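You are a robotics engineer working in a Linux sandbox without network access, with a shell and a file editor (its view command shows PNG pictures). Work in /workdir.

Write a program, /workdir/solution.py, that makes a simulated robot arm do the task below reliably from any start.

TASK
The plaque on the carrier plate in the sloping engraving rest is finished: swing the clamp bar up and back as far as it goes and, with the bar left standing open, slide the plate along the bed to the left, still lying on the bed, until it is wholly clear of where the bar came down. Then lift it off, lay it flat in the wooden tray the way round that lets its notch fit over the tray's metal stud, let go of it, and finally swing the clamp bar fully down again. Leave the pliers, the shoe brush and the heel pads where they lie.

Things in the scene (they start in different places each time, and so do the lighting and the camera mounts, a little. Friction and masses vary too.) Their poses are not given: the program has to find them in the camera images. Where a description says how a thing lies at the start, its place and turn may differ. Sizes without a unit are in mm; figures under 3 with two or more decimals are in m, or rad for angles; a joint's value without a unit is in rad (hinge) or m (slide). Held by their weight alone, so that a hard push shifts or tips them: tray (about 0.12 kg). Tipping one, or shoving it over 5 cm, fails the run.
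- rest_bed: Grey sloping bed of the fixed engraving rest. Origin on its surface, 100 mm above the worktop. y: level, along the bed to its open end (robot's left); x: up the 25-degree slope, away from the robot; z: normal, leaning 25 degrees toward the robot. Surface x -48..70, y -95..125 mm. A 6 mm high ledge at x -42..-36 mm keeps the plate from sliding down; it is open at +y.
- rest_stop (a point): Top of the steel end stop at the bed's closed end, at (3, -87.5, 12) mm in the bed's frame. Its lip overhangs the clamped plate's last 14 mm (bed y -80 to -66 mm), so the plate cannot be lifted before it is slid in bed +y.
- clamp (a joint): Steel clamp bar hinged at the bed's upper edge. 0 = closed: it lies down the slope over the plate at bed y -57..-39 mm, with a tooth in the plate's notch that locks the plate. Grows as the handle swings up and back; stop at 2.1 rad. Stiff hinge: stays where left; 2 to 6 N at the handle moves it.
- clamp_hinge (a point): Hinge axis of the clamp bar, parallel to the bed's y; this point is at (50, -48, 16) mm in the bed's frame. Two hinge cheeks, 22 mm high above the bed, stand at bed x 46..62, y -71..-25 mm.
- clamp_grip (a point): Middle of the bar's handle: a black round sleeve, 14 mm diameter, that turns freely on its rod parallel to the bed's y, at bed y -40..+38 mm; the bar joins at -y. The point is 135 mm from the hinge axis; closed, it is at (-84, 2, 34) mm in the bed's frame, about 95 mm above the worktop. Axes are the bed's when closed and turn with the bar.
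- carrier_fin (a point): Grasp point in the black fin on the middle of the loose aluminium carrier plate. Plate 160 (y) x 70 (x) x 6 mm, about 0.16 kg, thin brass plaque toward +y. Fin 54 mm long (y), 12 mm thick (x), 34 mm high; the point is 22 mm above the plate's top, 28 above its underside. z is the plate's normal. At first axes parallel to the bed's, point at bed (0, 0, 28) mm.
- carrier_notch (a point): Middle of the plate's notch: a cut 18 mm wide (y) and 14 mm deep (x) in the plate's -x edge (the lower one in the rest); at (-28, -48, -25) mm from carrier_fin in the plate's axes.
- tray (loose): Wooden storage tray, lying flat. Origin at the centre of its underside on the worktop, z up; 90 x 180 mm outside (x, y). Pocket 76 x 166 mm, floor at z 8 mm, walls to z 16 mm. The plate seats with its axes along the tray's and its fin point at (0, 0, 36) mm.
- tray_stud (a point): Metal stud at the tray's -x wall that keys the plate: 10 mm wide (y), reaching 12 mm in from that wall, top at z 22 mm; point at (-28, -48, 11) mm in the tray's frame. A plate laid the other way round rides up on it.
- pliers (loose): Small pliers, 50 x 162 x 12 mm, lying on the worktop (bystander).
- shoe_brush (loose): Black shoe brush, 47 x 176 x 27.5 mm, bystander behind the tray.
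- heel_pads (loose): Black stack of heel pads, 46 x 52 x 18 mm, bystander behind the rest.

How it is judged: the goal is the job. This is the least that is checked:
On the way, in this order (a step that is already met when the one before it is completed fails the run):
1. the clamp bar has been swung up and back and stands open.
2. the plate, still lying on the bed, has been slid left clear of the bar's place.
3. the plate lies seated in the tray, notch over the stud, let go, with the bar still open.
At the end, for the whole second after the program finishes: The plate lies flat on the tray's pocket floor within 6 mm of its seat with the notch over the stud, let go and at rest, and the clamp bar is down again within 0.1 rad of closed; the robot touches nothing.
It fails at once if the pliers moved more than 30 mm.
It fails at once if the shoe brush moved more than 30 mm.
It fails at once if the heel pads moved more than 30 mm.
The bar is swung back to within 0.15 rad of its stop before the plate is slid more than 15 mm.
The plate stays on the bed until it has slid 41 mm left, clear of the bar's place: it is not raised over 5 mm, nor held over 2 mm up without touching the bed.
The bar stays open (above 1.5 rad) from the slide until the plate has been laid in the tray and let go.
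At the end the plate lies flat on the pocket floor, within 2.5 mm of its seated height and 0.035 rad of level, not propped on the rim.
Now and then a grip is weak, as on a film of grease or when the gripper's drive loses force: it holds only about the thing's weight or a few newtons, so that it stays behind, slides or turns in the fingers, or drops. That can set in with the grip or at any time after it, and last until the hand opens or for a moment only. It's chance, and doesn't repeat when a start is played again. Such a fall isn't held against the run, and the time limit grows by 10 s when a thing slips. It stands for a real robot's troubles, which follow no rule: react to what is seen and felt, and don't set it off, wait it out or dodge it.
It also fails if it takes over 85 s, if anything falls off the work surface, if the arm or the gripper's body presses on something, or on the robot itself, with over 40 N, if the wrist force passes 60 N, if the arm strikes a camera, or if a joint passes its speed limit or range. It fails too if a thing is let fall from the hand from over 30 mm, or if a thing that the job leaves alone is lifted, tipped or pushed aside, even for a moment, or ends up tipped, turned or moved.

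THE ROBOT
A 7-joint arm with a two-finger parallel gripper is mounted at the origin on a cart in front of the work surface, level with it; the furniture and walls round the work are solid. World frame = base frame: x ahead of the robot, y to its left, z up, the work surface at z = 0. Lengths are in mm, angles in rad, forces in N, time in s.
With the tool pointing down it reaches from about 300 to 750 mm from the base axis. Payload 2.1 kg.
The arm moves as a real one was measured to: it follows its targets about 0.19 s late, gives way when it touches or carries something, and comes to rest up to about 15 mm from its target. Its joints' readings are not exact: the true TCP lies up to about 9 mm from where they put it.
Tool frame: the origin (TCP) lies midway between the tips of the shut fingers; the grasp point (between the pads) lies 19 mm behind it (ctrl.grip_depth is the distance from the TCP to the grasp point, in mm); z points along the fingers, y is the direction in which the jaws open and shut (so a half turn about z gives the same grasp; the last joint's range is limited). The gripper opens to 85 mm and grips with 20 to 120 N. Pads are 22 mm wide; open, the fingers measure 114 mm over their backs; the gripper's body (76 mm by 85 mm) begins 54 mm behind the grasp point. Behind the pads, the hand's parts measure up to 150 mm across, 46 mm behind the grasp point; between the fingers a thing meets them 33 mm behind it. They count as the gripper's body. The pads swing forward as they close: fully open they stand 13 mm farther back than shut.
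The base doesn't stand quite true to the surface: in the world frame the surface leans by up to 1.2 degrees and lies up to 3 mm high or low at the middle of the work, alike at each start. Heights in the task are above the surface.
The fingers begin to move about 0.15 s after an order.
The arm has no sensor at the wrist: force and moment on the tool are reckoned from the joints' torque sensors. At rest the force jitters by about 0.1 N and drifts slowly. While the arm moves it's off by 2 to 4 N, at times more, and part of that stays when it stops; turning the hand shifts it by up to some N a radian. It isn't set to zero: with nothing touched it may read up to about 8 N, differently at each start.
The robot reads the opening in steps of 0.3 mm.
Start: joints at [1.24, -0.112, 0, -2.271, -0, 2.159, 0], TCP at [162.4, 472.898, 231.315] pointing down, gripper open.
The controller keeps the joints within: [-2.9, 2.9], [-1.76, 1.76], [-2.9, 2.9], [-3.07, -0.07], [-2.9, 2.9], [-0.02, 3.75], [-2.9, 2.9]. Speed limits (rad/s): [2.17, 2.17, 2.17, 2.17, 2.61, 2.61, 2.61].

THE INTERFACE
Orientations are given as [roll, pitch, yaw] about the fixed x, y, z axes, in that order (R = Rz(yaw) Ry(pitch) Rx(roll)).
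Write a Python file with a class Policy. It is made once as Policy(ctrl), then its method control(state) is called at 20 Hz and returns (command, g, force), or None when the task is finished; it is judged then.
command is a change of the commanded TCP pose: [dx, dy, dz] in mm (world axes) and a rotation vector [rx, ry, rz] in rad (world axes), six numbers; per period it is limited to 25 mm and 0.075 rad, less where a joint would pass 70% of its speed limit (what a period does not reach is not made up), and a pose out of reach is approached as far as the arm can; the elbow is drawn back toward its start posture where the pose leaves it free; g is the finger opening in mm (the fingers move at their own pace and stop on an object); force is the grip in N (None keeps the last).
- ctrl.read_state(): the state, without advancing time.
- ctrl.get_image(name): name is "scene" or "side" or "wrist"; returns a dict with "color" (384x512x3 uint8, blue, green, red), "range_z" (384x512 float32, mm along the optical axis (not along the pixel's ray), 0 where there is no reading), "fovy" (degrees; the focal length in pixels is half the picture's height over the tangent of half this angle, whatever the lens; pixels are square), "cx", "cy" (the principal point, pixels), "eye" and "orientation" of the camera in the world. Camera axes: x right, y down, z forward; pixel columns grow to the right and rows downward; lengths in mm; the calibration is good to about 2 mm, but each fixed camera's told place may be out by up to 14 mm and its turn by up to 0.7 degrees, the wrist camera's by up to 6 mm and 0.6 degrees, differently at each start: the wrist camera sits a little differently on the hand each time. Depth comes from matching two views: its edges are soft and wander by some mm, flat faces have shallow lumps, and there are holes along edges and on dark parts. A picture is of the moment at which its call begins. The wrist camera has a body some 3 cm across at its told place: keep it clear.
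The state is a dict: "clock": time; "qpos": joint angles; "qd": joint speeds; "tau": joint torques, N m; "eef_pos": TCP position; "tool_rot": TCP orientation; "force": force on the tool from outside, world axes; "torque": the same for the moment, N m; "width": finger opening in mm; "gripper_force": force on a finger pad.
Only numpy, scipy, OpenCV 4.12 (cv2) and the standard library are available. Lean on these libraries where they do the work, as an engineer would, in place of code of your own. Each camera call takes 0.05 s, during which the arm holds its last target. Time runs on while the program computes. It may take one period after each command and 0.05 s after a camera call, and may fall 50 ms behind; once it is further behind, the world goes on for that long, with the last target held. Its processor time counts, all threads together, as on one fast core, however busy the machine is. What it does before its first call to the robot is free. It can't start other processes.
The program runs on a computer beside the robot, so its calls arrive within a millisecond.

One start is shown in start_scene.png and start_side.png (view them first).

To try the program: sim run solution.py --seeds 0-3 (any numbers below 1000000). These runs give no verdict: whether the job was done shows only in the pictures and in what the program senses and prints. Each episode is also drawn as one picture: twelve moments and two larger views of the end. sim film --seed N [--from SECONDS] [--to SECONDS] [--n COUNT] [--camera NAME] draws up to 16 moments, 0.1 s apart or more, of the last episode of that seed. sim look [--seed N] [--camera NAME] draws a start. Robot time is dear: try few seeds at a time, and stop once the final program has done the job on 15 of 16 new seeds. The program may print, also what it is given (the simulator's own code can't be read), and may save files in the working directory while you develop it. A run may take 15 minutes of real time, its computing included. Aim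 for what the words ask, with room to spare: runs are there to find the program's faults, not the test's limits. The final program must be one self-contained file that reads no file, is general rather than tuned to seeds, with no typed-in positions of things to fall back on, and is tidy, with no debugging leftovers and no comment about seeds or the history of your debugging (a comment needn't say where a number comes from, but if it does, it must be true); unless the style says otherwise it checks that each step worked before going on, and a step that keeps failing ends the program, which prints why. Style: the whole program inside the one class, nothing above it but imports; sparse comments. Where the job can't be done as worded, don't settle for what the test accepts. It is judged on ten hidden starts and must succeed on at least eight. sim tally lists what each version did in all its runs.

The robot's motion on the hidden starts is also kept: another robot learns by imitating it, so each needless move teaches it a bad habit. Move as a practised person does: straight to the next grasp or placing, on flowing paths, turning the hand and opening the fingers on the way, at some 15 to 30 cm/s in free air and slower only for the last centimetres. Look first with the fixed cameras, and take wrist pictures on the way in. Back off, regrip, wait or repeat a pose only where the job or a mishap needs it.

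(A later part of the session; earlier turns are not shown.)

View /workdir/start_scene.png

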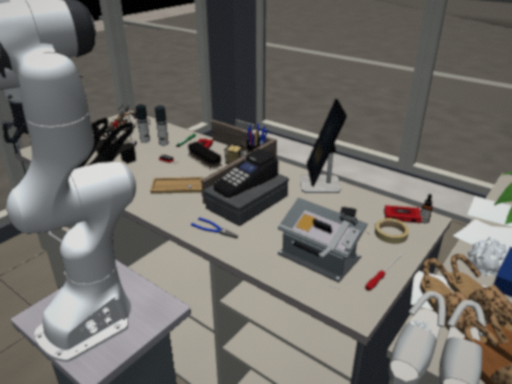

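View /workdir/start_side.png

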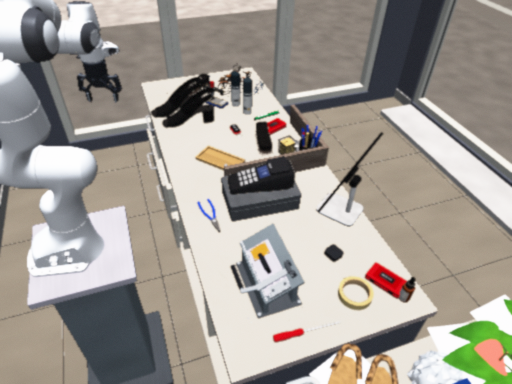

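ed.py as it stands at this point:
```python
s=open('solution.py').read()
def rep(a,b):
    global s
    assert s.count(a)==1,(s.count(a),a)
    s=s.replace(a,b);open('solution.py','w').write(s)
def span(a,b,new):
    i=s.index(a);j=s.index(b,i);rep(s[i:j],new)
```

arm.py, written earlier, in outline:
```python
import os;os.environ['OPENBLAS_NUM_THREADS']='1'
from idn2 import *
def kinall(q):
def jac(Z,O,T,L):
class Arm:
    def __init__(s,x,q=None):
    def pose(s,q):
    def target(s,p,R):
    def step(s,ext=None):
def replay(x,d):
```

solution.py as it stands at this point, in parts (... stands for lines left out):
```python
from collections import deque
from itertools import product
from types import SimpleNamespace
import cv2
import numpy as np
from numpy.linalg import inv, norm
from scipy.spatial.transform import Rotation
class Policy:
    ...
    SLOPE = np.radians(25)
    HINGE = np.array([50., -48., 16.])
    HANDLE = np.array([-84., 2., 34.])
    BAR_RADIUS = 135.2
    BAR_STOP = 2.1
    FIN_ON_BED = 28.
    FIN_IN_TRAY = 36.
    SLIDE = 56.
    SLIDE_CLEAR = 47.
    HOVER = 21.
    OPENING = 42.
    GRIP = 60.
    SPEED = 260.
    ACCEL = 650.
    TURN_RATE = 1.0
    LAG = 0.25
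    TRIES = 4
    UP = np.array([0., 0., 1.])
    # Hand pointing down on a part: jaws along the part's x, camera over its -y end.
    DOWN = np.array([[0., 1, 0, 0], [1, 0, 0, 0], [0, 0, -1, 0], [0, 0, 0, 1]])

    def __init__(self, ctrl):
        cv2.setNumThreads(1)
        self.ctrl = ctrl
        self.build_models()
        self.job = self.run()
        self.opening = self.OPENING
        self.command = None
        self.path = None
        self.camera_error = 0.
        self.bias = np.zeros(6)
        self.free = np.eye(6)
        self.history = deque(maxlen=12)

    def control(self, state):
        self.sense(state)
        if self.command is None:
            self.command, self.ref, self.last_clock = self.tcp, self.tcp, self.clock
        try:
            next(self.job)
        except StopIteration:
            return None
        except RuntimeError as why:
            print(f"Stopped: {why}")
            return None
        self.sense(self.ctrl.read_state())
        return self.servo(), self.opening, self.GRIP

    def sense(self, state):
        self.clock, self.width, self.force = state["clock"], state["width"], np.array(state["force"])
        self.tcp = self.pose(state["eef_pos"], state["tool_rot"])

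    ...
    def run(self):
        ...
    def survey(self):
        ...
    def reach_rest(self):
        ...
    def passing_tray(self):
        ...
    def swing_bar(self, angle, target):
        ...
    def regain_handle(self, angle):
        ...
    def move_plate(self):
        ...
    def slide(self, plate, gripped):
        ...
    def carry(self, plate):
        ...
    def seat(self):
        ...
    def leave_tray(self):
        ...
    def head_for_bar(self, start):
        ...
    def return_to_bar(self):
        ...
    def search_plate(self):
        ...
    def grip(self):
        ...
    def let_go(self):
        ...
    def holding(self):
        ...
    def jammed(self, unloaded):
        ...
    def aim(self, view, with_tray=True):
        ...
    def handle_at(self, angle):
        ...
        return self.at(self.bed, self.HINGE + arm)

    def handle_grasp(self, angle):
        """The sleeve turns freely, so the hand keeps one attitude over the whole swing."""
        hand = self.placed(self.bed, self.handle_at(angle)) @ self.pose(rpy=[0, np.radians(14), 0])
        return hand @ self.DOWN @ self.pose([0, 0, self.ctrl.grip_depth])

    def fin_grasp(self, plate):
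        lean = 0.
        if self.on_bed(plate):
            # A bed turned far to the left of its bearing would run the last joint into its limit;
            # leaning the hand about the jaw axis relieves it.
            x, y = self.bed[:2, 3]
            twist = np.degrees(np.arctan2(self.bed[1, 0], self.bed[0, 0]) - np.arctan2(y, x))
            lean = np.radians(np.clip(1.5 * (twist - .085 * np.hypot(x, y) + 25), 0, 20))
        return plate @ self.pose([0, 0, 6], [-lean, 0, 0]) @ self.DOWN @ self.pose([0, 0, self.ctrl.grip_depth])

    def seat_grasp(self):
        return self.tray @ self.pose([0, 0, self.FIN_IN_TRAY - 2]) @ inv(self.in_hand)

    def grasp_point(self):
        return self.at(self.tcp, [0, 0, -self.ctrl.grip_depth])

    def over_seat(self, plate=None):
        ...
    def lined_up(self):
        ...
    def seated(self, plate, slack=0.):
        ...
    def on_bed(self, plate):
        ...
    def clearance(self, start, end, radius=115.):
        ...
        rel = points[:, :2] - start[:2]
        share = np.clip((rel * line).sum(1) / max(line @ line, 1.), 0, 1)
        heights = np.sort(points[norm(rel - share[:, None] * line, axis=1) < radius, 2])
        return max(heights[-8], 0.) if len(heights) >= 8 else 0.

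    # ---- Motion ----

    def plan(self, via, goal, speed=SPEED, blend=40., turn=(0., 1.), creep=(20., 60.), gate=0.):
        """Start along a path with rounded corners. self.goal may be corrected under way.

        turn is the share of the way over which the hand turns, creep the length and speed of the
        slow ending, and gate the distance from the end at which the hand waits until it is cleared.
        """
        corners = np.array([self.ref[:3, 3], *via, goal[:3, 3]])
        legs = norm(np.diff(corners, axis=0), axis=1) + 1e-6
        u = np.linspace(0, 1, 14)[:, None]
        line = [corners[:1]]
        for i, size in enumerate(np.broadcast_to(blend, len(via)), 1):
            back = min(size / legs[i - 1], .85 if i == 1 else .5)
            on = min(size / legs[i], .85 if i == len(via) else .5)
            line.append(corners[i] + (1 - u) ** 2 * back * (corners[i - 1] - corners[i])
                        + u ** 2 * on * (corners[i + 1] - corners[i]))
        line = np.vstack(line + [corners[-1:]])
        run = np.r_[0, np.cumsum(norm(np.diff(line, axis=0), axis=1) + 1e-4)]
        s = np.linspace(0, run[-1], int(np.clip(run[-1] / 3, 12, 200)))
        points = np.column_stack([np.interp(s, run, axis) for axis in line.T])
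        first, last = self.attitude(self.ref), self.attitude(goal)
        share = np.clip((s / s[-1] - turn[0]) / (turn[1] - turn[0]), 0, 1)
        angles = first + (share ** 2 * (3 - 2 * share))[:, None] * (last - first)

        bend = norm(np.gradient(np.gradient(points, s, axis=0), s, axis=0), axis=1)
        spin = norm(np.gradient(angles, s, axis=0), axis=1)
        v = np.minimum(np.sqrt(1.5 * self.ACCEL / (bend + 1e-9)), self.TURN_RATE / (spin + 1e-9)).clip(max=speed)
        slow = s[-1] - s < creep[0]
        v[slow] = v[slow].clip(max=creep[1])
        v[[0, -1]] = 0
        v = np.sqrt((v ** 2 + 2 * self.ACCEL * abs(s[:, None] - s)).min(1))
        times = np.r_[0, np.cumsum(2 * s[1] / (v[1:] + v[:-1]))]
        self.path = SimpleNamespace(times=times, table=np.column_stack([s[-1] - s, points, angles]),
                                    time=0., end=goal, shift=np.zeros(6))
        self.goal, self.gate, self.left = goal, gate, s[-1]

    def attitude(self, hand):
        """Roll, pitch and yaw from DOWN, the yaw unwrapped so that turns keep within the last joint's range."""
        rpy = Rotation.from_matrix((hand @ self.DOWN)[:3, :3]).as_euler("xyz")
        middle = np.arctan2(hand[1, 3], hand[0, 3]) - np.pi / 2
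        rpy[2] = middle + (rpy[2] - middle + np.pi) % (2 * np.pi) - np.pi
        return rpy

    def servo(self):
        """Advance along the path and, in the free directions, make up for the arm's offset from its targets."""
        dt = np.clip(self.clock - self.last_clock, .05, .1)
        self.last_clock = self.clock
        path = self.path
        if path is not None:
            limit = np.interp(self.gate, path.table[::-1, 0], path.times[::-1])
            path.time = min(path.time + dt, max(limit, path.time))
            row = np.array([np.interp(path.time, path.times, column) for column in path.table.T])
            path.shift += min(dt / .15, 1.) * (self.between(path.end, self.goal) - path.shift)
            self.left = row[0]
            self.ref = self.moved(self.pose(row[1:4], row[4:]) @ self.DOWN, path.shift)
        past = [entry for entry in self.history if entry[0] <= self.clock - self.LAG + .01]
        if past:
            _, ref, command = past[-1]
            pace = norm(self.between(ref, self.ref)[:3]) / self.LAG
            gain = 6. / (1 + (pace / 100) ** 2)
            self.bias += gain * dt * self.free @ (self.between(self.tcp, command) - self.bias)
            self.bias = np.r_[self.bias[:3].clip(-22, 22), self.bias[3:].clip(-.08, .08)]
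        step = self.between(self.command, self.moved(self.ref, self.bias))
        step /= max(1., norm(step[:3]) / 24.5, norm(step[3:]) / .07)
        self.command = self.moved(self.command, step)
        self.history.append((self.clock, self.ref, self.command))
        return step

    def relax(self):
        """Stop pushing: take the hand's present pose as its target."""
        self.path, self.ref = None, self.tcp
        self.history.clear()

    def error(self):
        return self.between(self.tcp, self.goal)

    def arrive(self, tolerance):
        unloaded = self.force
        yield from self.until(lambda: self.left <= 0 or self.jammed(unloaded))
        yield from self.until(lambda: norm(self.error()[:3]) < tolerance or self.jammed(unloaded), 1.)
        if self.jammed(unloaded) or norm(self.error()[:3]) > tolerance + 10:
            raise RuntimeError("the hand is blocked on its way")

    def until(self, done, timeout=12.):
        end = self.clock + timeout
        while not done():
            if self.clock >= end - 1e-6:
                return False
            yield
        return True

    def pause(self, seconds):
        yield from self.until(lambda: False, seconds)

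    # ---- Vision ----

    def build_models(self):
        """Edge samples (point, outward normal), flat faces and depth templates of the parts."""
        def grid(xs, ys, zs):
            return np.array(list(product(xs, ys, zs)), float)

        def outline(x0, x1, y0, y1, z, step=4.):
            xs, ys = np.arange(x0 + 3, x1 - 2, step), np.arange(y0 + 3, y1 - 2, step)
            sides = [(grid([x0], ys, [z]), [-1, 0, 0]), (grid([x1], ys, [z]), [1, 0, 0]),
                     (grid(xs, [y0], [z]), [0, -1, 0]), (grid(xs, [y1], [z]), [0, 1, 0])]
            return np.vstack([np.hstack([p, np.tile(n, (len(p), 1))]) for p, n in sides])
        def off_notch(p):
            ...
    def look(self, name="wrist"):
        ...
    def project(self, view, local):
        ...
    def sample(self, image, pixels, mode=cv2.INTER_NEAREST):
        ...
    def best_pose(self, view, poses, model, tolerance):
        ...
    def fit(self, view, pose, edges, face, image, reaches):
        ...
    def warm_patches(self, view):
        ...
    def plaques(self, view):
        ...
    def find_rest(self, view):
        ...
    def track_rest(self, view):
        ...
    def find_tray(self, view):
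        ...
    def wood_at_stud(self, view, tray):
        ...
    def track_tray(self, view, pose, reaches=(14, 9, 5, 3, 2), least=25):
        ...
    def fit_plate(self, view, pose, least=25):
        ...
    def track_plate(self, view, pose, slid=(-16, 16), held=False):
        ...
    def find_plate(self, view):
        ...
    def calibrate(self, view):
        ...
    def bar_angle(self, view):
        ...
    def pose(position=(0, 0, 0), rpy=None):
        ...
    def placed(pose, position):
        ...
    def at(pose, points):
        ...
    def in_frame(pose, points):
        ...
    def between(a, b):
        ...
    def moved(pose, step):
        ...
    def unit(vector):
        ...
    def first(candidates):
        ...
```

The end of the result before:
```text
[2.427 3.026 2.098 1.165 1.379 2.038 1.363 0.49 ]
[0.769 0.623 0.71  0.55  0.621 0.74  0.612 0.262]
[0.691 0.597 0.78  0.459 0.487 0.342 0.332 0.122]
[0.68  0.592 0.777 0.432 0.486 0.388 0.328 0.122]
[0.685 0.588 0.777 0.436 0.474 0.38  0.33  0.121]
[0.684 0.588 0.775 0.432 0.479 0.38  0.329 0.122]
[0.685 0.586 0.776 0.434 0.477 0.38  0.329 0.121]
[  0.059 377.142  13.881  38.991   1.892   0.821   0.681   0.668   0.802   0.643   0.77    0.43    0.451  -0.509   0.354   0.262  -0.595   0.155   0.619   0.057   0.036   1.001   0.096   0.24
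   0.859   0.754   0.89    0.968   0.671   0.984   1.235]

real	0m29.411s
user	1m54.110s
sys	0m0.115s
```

```bash
cd /workdir; python3 - <<'E'
from ed import *
span("    def servo(self):","    def relax(self):",'''    def servo(self):
        """Advance along the path and return the step to command."""
        dt = np.clip(self.clock - self.last_clock, .05, .1)
        self.last_clock = self.clock
        jacobian = self.jacobian(self.joints + .2 * self.joint_speeds)
        inverse = np.linalg.pinv(jacobian)
        elbow = (np.eye(7) - inverse @ jacobian) @ (self.joints * self.ELBOW_PULL)
        if self.path is not None:
            ahead = self.between(self.on_path(self.path.time)[1], self.on_path(self.path.time + .05)[1])
            haste = (abs(inverse @ ahead) / self.JOINT_STEP).max()
            self.advance(dt / max(1., haste / .7))

        # In the free directions, correct the difference from where the lagging arm should be by now.
        error = np.zeros(6)
        past = [entry for entry in self.history if entry[0] <= self.clock - self.LAG + .01]
        if past:
            _, ref, asked = past[-1]
            calm = 1 / (1 + (norm(self.between(ref, self.ref)[:3]) / self.LAG / self.CALM) ** 2)
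            error = self.KP * calm * self.free @ self.between(self.tcp, ref)
            self.bias += self.KI * calm * dt * self.free @ (self.between(self.tcp, asked) - self.bias)
        wanted = self.moved(self.ref, self.bias + error)

        # Lead each joint by its friction, in the direction in which it is about to move.
        motion = inverse @ self.between(self.wanted, wanted) + elbow
        self.wanted = wanted
        self.heading = (self.heading + motion / self.DELTA).clip(-1, 1)
        self.joint_rate += .6 * (motion / dt - self.joint_rate)
        stiffness = np.diag(self.JOINT_STIFFNESS) + jacobian.T @ (self.HAND_STIFFNESS[:, None] * jacobian)
        lead = jacobian @ (np.linalg.solve(stiffness, self.FF * self.FRICTION * self.heading) + self.EXTRA_LAG * self.joint_rate)

        step = self.between(self.command, self.moved(wanted, lead))
        step /= max(1., norm(step[:3]) / 24.5, norm(step[3:]) / .073, (abs(inverse @ step + elbow) / self.JOINT_STEP).max())
        self.command = self.moved(self.command, step)
        self.history.append((self.clock, self.ref, self.moved(self.command, -lead)))
        return step

    def on_path(self, time):
        row = np.array([np.interp(time, self.path.times, column) for column in self.path.table.T])
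        return row[0], self.pose(row[1:4], row[4:]) @ self.DOWN

    def advance(self, dt):
        path = self.path
        limit = np.interp(self.gate, path.table[::-1, 0], path.times[::-1])
        path.time = min(path.time + dt, max(limit, path.time))
        path.shift += min(dt / .15, 1.) * (self.between(path.end, self.goal) - path.shift)
        self.left, pose = self.on_path(path.time)
        self.ref = self.moved(pose, path.shift)

    def jacobian(self, joints):
        frame, axes, origins = np.eye(4), [], []
        for (a, d, twist), angle in zip(self.LINKS, joints):
            c, s, ct, st = np.cos(angle), np.sin(angle), np.cos(twist * np.pi / 2), np.sin(twist * np.pi / 2)
            frame = frame @ [[c, -s, 0, a], [s * ct, c * ct, -st, -d * st], [s * st, c * st, ct, d * ct], [0, 0, 0, 1]]
            axes.append(frame[:3, 2])
            origins.append(frame[:3, 3])
        return np.vstack([np.cross(axes, self.at(frame, [0, 0, self.TOOL]) - origins).T, np.transpose(axes)])

''')
rep("""    LAG = 0.25
""","""    LAG = 0.25
    KP, KI, CALM, DELTA, FF = 1., 4., 150., .003, .85
    LINKS = [(0, 333, 0), (0, 0, -1), (0, 316, 1), (82.5, 0, 1), (-82.5, 384, -1), (0, 0, 1), (88, 0, 1)]
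    TOOL = 280.4
    JOINT_STEP = .6 * .05 * np.array([2.17, 2.17, 2.17, 2.17, 2.61, 2.61, 2.61])
    ELBOW_PULL = np.array([0, 0, -.036, 0, -.036, 0, 0])
    JOINT_STIFFNESS = np.array([34, 23, 45, 24, 24, 25, 12])
    HAND_STIFFNESS = np.array([3.8e-4, 3.8e-4, 3.8e-4, 14, 14, 14])
    FRICTION = np.array([.82, .68, .67, .8, .64, .77, .43])
    EXTRA_LAG = np.array([0, .04, 0, .04, 0, 0, 0])
""")
rep("""            self.command, self.ref, self.last_clock = self.tcp, self.tcp, self.clock""","""            self.command = self.wanted = self.ref = self.tcp
            self.last_clock = self.clock""")
rep("        self.bias = np.zeros(6)\n","        self.bias = np.zeros(6)\n        self.heading = np.zeros(7)\n        self.joint_rate = np.zeros(7)\n")
rep("""        self.tcp = self.pose(state""","""        self.joints, self.joint_speeds = np.array(state["qpos"]), np.array(state["qd"])
        self.tcp = self.pose(state""")
E
cat > tune.py <<'E'
from arm import *
from solution import Policy
import sys
from numpy.linalg import inv,norm
XF=np.load('x.npy')
class Fake:
    grip_depth=18.7
    def __init__(s,x):s.a=Arm(x)
    def read_state(s):
        p,R=s.a.pose(s.a.q);return dict(clock=s.a.t,qpos=s.a.q,qd=s.a.v,eef_pos=p,tool_rot=Ro.from_matrix(R).as_euler('xyz'),force=np.zeros(3),width=10.7)
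class T(Policy):
    def clearance(s,*a):return 160
    def run(s):
        rng=s.rng;m=s.m={}
        s.bed=s.pose([rng.uniform(525,635),rng.uniform(-330,-210),100],[0,-s.SLOPE,rng.uniform(-.21,.21)])
        s.tray=s.pose([rng.uniform(430,590),rng.uniform(310,410),0],[0,0,rng.uniform(-.87,.87)])
        goal=s.handle_grasp(0.);start,end=s.tcp[:3,3],goal[:3,3];height=max(start[2],end[2]+140)
        above=end-goal[:3,2]*(height-end[2]);mid=(start+above)/2;mid[:2]*=norm(above[:2])/norm(mid[:2])
        s.plan([mid,above],goal,blend=[400,110],turn=(0,.8));yield from s.arrive(3.);yield from s.pause(.3);m['handle']=norm(s.error()[:3])
        arc=[s.handle_at(a) for a in np.linspace(0,2.1,40)];arc=np.array(arc)-arc[0]+s.tcp[:3,3]
        s.plan(arc[1:-1],s.placed(s.tcp,arc[-1]),speed=170);yield from s.arrive(3.)
        plate=s.bed@s.pose([0,0,28]);off=s.tcp[:3,3]-52*s.tcp[:3,2];goal=s.fin_grasp(plate)
        over=s.in_frame(s.bed,goal[:3,3])*[1,1,0]+[0,0,s.in_frame(s.bed,off)[2]]
        s.plan([off,s.at(s.bed,over)],goal,blend=[28,75],turn=(.1,.7));e=0
        while s.left>0 or norm(s.error()[:3])>2.5:
            l=s.in_frame(s.bed,s.tcp[:3,3])
            if l[2]<45:e=max(e,abs(l[0]))
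            yield
        m['fin_in']=e
        yield from s.pause(.45);m['fin']=norm(s.error()[:3]);s.in_hand=inv(s.tcp)@plate;s.relax();p0=s.tcp[:3,3]
        s.plan([],s.placed(s.ref,p0+56*s.bed[:3,1]),speed=s.VS,creep=(0,0));e=0;t0=s.clock
        while s.left>0 or s.error()[:3]@s.bed[:3,1]>4:
            e=max(e,abs((s.tcp[:3,3]-p0)@s.bed[:3,0]));yield
        m['slide']=e;s.ctrl.a.m=.16
        goal=s.seat_grasp();start,end=s.tcp[:3,3],goal[:3,3];height=220;lift=s.unit(plate[:3,2]+s.UP)
        s.plan([start+lift*(height-start[2])/lift[2],end+s.UP*(height-end[2])],goal,blend=[70,120],turn=(.15,.8),creep=s.CR,gate=s.HOVER)
        yield from s.until(lambda:s.over_seat()[2]<s.H1);t0=s.clock
        s.ctrl.a.step();s.tray=s.tray@s.pose(rng.normal(0,3.5,3),rng.normal(0,.008,3));s.goal=s.seat_grasp()
        yield from s.until(s.lined_up,5);m['zgo']=s.over_seat()[2];s.gate=0;e=0
        while s.over_seat()[2]>1 and s.clock<t0+9:
            o=s.over_seat()
            if 6<o[2]<15:e=max(e,abs(o[0])+80*abs(o[5]),abs(o[1]))
            yield
        m['place']=e;m['tplace']=s.clock-t0;m['T']=s.clock;m['clip']=s.ctrl.a.clip
    VS=110;CR=(45,45);H1=35
def one(a):
    seed,par=a;rng=np.random.default_rng(seed);x=XF.copy();x[5:12]*=rng.uniform(.85,1.15,7)
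    c=Fake(x);P=T(c);P.rng=rng;P.__dict__.update(par);p,R=c.a.pose(q0);q7=0;S=[];q3=0
    while 1:
        r=P.control(c.read_state())
        if r is None:break
        S.append(r[0]);p,R=c.a.pose(c.a.qd);c.a.target(p+r[0][:3],Ro.from_rotvec(r[0][3:]).as_matrix()@R);c.a.step();q7=min(q7,c.a.qd[6])
    P.m['jerk']=np.sqrt((np.diff(np.array(S)[:,:3],2,axis=0)**2).sum(1).mean());P.m['q7']=-q7
    return P.m
def test(pool,**par):
    R=pool.map(one,[(s,par) for s in range(16)]);print(par)
    print('    ',' '.join('%s %.1f/%.2f'%(k,np.mean([r.get(k,99) for r in R]),max(r.get(k,99) for r in R)) for k in R[0]),flush=True)
if __name__=='__main__':
    from multiprocessing import Pool
    with Pool(4) as pool:
        for a in sys.argv[1:]:test(pool,**eval('dict(%s)'%a))
E
time python3 tune.py "KP=0,FF=0,KI=6,CALM=100,EXTRA_LAG=0" "KP=1,FF=0" "KP=0,KI=4" "KP=.5" "" "KP=.5,DELTA=.006" "KP=.5,KI=2" "KP=.5,EXTRA_LAG=0" "KP=.5,LAG=.2" "KP=.5,FF=.6"
```

```text
{'KP': 0, 'FF': 0, 'KI': 6, 'CALM': 100, 'EXTRA_LAG': 0}
     handle 4.5/6.83 fin_in 13.4/16.53 fin 3.0/4.64 slide 5.7/7.55 zgo 22.4/34.23 place 2.5/4.47 tplace 1.5/2.25 T 16.7/17.60 clip 0.8/1.22 jerk 0.9/1.30 q7 2.6/2.94
{'KP': 1, 'FF': 0}
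     handle 2.2/3.01 fin_in 4.0/6.88 fin 1.6/1.98 slide 3.3/4.42 zgo 19.6/27.80 place 2.0/4.28 tplace 1.3/1.95 T 16.4/17.40 clip 0.8/1.71 jerk 2.0/2.63 q7 2.7/2.94
{'KP': 0, 'KI': 4}
     handle 1.4/3.01 fin_in 4.8/7.43 fin 0.9/1.96 slide 1.2/3.34 zgo 23.0/32.07 place 1.3/1.92 tplace 1.2/1.70 T 16.9/17.90 clip 0.8/1.53 jerk 2.1/2.47 q7 2.6/2.93
{'KP': 0.5}
     handle 1.6/2.42 fin_in 4.0/6.30 fin 0.9/2.11 slide 1.1/2.45 zgo 20.4/28.59 place 1.5/2.27 tplace 1.2/1.45 T 16.5/17.60 clip 0.8/1.55 jerk 2.5/3.10 q7 2.6/2.93
{}
     handle 1.6/2.44 fin_in 3.6/5.58 fin 1.5/2.92 slide 1.3/2.19 zgo 21.1/32.34 place 1.8/4.17 tplace 1.1/1.70 T 16.0/17.40 clip 0.8/1.77 jerk 3.4/4.25 q7 2.7/2.94
{'KP': 0.5, 'DELTA': 0.006}
     handle 1.7/2.82 fin_in 3.9/6.28 fin 1.0/1.93 slide 1.3/3.10 zgo 20.1/23.31 place 1.4/3.10 tplace 1.1/1.55 T 16.5/17.65 clip 0.7/1.52 jerk 2.2/2.72 q7 2.6/2.93
{'KP': 0.5, 'KI': 2}
     handle 2.2/3.31 fin_in 6.2/8.49 fin 1.6/3.00 slide 1.4/3.03 zgo 22.7/34.64 place 1.5/2.70 tplace 1.2/1.60 T 16.4/17.80 clip 0.8/1.60 jerk 2.7/3.16 q7 2.6/2.93
{'KP': 0.5, 'EXTRA_LAG': 0}
     handle 3.2/5.43 fin_in 8.9/11.48 fin 2.3/3.27 slide 3.3/4.72 zgo 23.3/36.45 place 1.3/2.04 tplace 1.1/1.40 T 15.4/16.70 clip 0.8/1.58 jerk 2.4/3.02 q7 2.7/2.94
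{'KP': 0.5, 'LAG': 0.2}
     handle 1.3/2.06 fin_in 6.6/10.39 fin 1.1/3.99 slide 1.1/2.56 zgo 25.6/37.00 place 1.6/2.89 tplace 1.0/1.15 T 15.6/16.75 clip 0.8/1.09 jerk 2.7/3.97 q7 2.7/2.94
{'KP': 0.5, 'FF': 0.6}
     handle 1.8/2.48 fin_in 4.2/5.97 fin 1.3/1.87 slide 1.3/2.94 zgo 19.7/23.32 place 1.6/3.36 tplace 1.3/1.65 T 16.6/17.55 clip 0.8/1.53 jerk 2.2/2.77 q7 2.6/2.94

real	0m22.969s
user	1m27.604s
sys	0m0.337s
```

```bash
cd /workdir; python3 - <<'E'
from ed import *
rep("self.jacobian(self.joints + .2 * self.joint_speeds)","self.jacobian(joints)")
rep("""        jacobian = self.jacobian(joints)
""","""        joints = self.joints + sum(turn for clock, *_, turn in self.history if clock > self.clock - self.LAG + .02)
        jacobian = self.jacobian(joints)
""")
rep("(self.joints * self.ELBOW_PULL)","(joints * self.ELBOW_PULL)")
rep("_, ref, asked = past[-1]","_, ref, asked, _ = past[-1]")
rep("self.moved(self.command, -lead)))","self.moved(self.command, -lead), inverse @ step + elbow))")
rep("""        self.joints, self.joint_speeds = np.array(state["qpos"]), np.array(state["qd"])""","""        self.joints = np.array(state["qpos"])""")
rep("1., 4., 150., .003, .85",".3, 4., 150., .005, .85")
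rep("lean = np.radians(np.clip(1.5 * (twist - .085 * np.hypot(x, y) + 25), 0, 20))","lean = np.radians(np.clip(self.LA * (twist - .085 * np.hypot(x, y) + self.LB), 0, self.LC))")
rep("np.radians(14)","np.radians(self.HT)")
rep("    TOOL = 280.4\n","    TOOL = 280.4\n    LA, LB, LC, HT = 1.5, 25, 20, 14\n")
t=open('tune.py').read()
t=t.replace("q7=min(q7,c.a.qd[6])","k='q7h' if 'handle' not in P.m else 'q7f' if 'fin_in' in P.m else 'q7s';Q[k]=max(Q.get(k,0),-c.a.qd[6])").replace("q7=0;","Q={};").replace("P.m['q7']=-q7","P.m.update(Q)")
t=t.replace("        s.tray=s.pose([rng","        if s.HARD:s.bed=s.pose([[520,570,630][s.seed%3],[-330,-210][s.seed//3%2],100],[0,-s.SLOPE,[.23,.1,0][s.seed//6]])\n        s.tray=s.pose([rng").replace("VS=110","HARD=0;VS=110").replace("P.rng=rng","P.rng=rng;P.seed=seed")
t=t.replace("if __name__","""    if par.get('HARD'):
        for k in('q7h','q7f','clip'):print('    ',k,np.round([r[k] for r in R],2))
if __name__""")
open('tune.py','w').write(t)
E
python3 tune.py "" "LAG=.22" "KP=0,KI=5" "KI=6" "FF=1" "EXTRA_LAG=np.array([0,.06,0,.06,0,.02,0])" "EXTRA_LAG=np.array([0,.03,0,.03,0,.03,0])" "EXTRA_LAG=np.array([0,.05,0,.04,0,.04,0]),LAG=.2" HARD=1 HARD=1,LC=0,HT=20 HARD=1,LB=28,LC=25,HT=17
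```

```text
{}
     handle 1.6/2.77 fin_in 4.3/7.07 fin 0.9/1.88 slide 1.3/2.90 zgo 20.9/25.69 place 1.4/3.21 tplace 1.1/1.45 T 16.6/17.70 clip 0.7/1.48 jerk 2.0/2.47 q7h 2.5/2.93 q7s 2.6/2.82 q7f 2.5/2.73
{'LAG': 0.22}
     handle 1.7/3.01 fin_in 4.7/7.04 fin 0.9/1.87 slide 1.3/3.22 zgo 20.7/25.46 place 1.4/3.40 tplace 1.1/1.45 T 16.6/17.70 clip 0.7/1.55 jerk 2.0/2.38 q7h 2.5/2.93 q7s 2.6/2.82 q7f 2.5/2.73
{'KP': 0, 'KI': 5}
     handle 1.2/2.31 fin_in 4.3/6.90 fin 0.9/2.10 slide 1.4/2.93 zgo 21.5/32.76 place 1.4/2.75 tplace 1.1/1.55 T 16.9/18.10 clip 0.7/1.46 jerk 1.9/2.16 q7h 2.5/2.93 q7s 2.6/2.82 q7f 2.5/2.74
{'KI': 6}
     handle 1.1/1.57 fin_in 3.7/4.68 fin 0.8/1.74 slide 1.3/2.57 zgo 19.8/23.17 place 1.4/3.28 tplace 1.1/1.45 T 16.5/17.85 clip 0.7/1.48 jerk 2.1/2.54 q7h 2.5/2.93 q7s 2.6/2.82 q7f 2.6/2.72
{'FF': 1}
     handle 1.5/2.67 fin_in 4.2/6.55 fin 0.7/1.93 slide 1.3/2.90 zgo 20.9/25.55 place 1.3/3.48 tplace 1.1/1.40 T 16.6/17.70 clip 0.7/1.53 jerk 2.2/2.61 q7h 2.5/2.93 q7s 2.6/2.81 q7f 2.5/2.73
{'EXTRA_LAG': array([0.  , 0.06, 0.  , 0.06, 0.  , 0.02, 0.  ])}
     handle 1.4/1.83 fin_in 4.1/5.72 fin 1.4/1.92 slide 1.5/2.72 zgo 22.3/35.30 place 1.5/3.23 tplace 1.0/1.35 T 16.7/18.25 clip 0.8/1.52 jerk 2.3/2.58 q7h 2.5/2.93 q7s 2.6/2.82 q7f 2.5/2.73
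{'EXTRA_LAG': array([0.  , 0.03, 0.  , 0.03, 0.  , 0.03, 0.  ])}
     handle 2.3/4.04 fin_in 7.2/9.76 fin 2.0/2.94 slide 1.7/3.16 zgo 21.9/38.38 place 1.2/2.65 tplace 1.1/1.65 T 15.9/17.10 clip 0.7/1.54 jerk 2.0/2.38 q7h 2.5/2.93 q7s 2.6/2.86 q7f 2.6/2.78
{'EXTRA_LAG': array([0.  , 0.05, 0.  , 0.04, 0.  , 0.04, 0.  ]), 'LAG': 0.2}
     handle 2.1/4.04 fin_in 14.1/17.47 fin 1.4/3.86 slide 0.9/2.89 zgo 24.0/40.25 place 1.2/1.83 tplace 1.1/1.20 T 15.5/16.30 clip 0.8/1.47 jerk 2.1/2.77 q7h 2.6/2.94 q7s 2.6/2.83 q7f 2.6/2.77
{'HARD': 1}
     handle 1.6/2.72 fin_in 4.0/6.16 fin 1.1/3.34 slide 1.3/1.94 zgo 20.4/23.59 place 1.3/3.20 tplace 1.1/1.65 T 16.8/17.95 clip 0.7/1.56 jerk 2.0/2.53 q7h 2.7/2.98 q7s 2.7/3.03 q7f 2.6/2.85
     q7h [2.98 2.88 2.75 2.75 2.71 2.61 2.83 2.73 2.6  2.56 2.52 2.44 2.69 2.6  2.48 2.39]
     q7f [2.85 2.56 2.64 2.74 2.63 2.66 2.51 2.64 2.59 2.68 2.67 2.47 2.65 2.64 2.46 2.71]
     clip [0.67 0.66 0.73 1.56 0.67 0.66 0.67 0.66 0.74 0.73 0.68 0.69 0.69 0.67 0.74 0.72]
{'HARD': 1, 'LC': 0, 'HT': 20}
     handle 1.3/1.84 fin_in 4.4/6.72 fin 1.1/1.84 slide 1.3/3.24 zgo 20.6/25.58 place 1.3/3.11 tplace 1.1/1.50 T 16.9/17.90 clip 0.7/0.85 jerk 2.0/2.32 q7h 2.5/2.79 q7s 2.8/3.10 q7f 2.8/3.03
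     q7h [2.79 2.71 2.61 2.54 2.52 2.45 2.63 2.55 2.46 2.36 2.35 2.29 2.5  2.43 2.34 2.22]
     q7f [3.03 2.9  2.74 2.99 2.84 2.66 2.91 2.76 2.59 2.85 2.67 2.47 2.8  2.64 2.46 2.71]
     clip [0.64 0.69 0.84 0.65 0.67 0.74 0.68 0.7  0.85 0.68 0.65 0.72 0.66 0.74 0.85 0.69]
{'HARD': 1, 'LB': 28, 'LC': 25, 'HT': 17}
     handle 1.4/2.42 fin_in 3.7/6.60 fin 1.1/1.88 slide 1.6/2.42 zgo 21.1/34.60 place 1.4/3.25 tplace 1.1/1.75 T 17.1/19.30 clip 0.8/1.61 jerk 2.0/2.37 q7h 2.6/2.88 q7s 2.6/2.77 q7f 2.4/2.88
     q7h [2.88 2.79 2.68 2.64 2.61 2.52 2.72 2.63 2.52 2.45 2.43 2.35 2.59 2.51 2.41 2.29]
     q7f [2.88 2.31 2.55 1.38 2.32 2.56 2.17 2.5  2.57 2.23 2.59 2.47 2.43 2.57 2.46 2.6 ]
     clip [1.09 0.74 0.79 1.03 0.65 0.73 0.87 0.73 0.78 1.61 0.65 0.74 0.64 0.72 0.8  0.69]
```

```bash
cd /workdir; python3 - <<'E'
from ed import *
rep("turn=(0., 1.), creep=(20., 60.), gate=0.):","turn=(0., 1.), tilt=None, creep=(20., 60.), gate=0.):")
rep("""        share = np.clip((s / s[-1] - turn[0]) / (turn[1] - turn[0]), 0, 1)
        angles = first + (share ** 2 * (3 - 2 * share))[:, None] * (last - first)
""","""        begin, end = np.transpose([tilt or turn, tilt or turn, turn])
        share = np.clip((s[:, None] / s[-1] - begin) / (end - begin), 0, 1)
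        angles = first + share ** 2 * (3 - 2 * share) * (last - first)
""")
span("    def fin_grasp","    def seat_grasp",'''    def fin_grasp(self, plate):
        lean = np.radians(21) * self.wrist_strain() if self.on_bed(plate) else 0.
        return plate @ self.pose([0, 0, 6], [-lean, 0, 0]) @ self.DOWN @ self.pose([0, 0, self.ctrl.grip_depth])

    def wrist_strain(self):
        """0..1: a near bed turned left of its bearing takes the last joint to its limit unless the hand leans."""
        x, y = self.bed[:2, 3]
        twist = np.degrees(np.arctan2(self.bed[1, 0], self.bed[0, 0]) - np.arctan2(y, x))
        return np.clip((twist - .085 * np.hypot(x, y) + 25) / 14, 0, 1)

''')
rep("np.radians(self.HT)","np.radians(14 + 6 * self.wrist_strain())")
rep("    LA, LB, LC, HT = 1.5, 25, 20, 14\n","")
rep(".3, 4., 150., .005, .85",".3, 6., 150., .005, .9")
rep("[0, .04, 0, .04, 0, 0, 0]","[0, .045, 0, .045, 0, .01, 0]")
t=open('tune.py').read()
t=t.replace("turn=(.15,.8),creep","turn=(.1,.75),tilt=s.TI,creep").replace("HARD=0;","HARD=0;TI=(.02,.35);V=0;")
t=t.replace("        S.append(r[0])","        if P.V and 'slide' in P.m and P.over_seat()[2]<70:print(np.round(P.over_seat()*[1,1,1,80,80,80],1),P.gate,np.round(P.heading,1),np.round(c.a.v,2))\n        S.append(r[0])")
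t=t.replace("('q7h','q7f','clip')","('q7h','q7s','q7f','clip','place')")
open('tune.py','w').write(t)
E
python3 tune.py "" "H1=46,CR=(55,45)" "H1=46,CR=(55,35)"  "H1=46,CR=(55,45),DELTA=.002" "H1=46,CR=(55,45),DELTA=.002,KP=0"  "H1=46,CR=(55,45),DELTA=.003,KP=.6,KI=3" "HARD=1,H1=46,CR=(55,45)"
```

```text
{}
     handle 1.0/1.58 fin_in 3.7/4.35 fin 0.9/1.75 slide 1.4/3.21 zgo 19.9/21.73 place 1.5/3.51 tplace 1.1/1.60 T 16.6/18.00 clip 0.8/1.50 jerk 2.2/2.63 q7h 2.5/2.74 q7s 2.6/2.78 q7f 2.5/2.71
{'H1': 46, 'CR': (55, 45)}
     handle 1.0/1.58 fin_in 3.7/4.35 fin 0.9/1.75 slide 1.4/3.21 zgo 22.8/32.11 place 1.0/1.63 tplace 1.0/1.25 T 16.4/17.80 clip 0.8/1.50 jerk 2.3/2.76 q7h 2.5/2.74 q7s 2.6/2.78 q7f 2.5/2.71
{'H1': 46, 'CR': (55, 35)}
     handle 1.0/1.58 fin_in 3.7/4.35 fin 0.9/1.75 slide 1.4/3.21 zgo 25.6/36.83 place 0.9/2.09 tplace 1.2/1.35 T 16.7/18.00 clip 0.8/1.50 jerk 2.1/2.44 q7h 2.5/2.74 q7s 2.6/2.78 q7f 2.5/2.71
{'H1': 46, 'CR': (55, 45), 'DELTA': 0.002}
     handle 0.9/1.39 fin_in 3.8/4.39 fin 0.9/1.95 slide 1.2/2.77 zgo 23.7/37.87 place 1.2/1.76 tplace 1.0/1.20 T 16.4/17.75 clip 0.8/2.04 jerk 3.1/4.19 q7h 2.5/2.74 q7s 2.6/2.78 q7f 2.5/2.71
{'H1': 46, 'CR': (55, 45), 'DELTA': 0.002, 'KP': 0}
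     handle 1.0/1.63 fin_in 4.1/6.13 fin 0.9/1.83 slide 1.3/3.03 zgo 24.1/34.61 place 1.2/1.80 tplace 1.0/1.20 T 16.7/17.90 clip 0.8/2.01 jerk 2.6/3.06 q7h 2.5/2.74 q7s 2.6/2.77 q7f 2.5/2.71
{'H1': 46, 'CR': (55, 45), 'DELTA': 0.003, 'KP': 0.6, 'KI': 3}
     handle 1.7/3.20 fin_in 4.5/7.22 fin 1.1/2.16 slide 1.1/2.10 zgo 26.1/48.27 place 1.1/1.90 tplace 1.1/1.30 T 16.4/18.00 clip 0.8/1.77 jerk 2.8/3.45 q7h 2.5/2.74 q7s 2.6/2.78 q7f 2.5/2.71
{'HARD': 1, 'H1': 46, 'CR': (55, 45)}
     handle 1.2/1.79 fin_in 3.5/4.64 fin 1.1/2.89 slide 1.3/2.23 zgo 22.4/32.62 place 1.1/1.97 tplace 1.0/1.15 T 16.6/17.35 clip 0.7/1.19 jerk 2.3/2.82 q7h 2.6/2.79 q7s 2.7/2.96 q7f 2.6/2.79
     q7h [2.79 2.73 2.69 2.56 2.61 2.61 2.68 2.66 2.6  2.48 2.53 2.44 2.62 2.6  2.48 2.39]
     q7s [2.96 2.68 2.72 2.48 2.72 2.73 2.64 2.72 2.66 2.75 2.75 2.55 2.74 2.71 2.53 2.77]
     q7f [2.79 2.57 2.65 2.68 2.64 2.66 2.53 2.65 2.59 2.69 2.67 2.48 2.66 2.64 2.46 2.7 ]
     clip [0.75 0.8  0.77 1.19 0.76 0.67 0.68 0.69 0.76 0.73 0.69 0.68 0.66 0.67 0.76 0.74]
     place [1.33 0.44 1.14 0.9  1.5  0.85 0.76 0.91 1.97 1.54 0.89 0.71 0.8  1.12 0.89 1.36]
```

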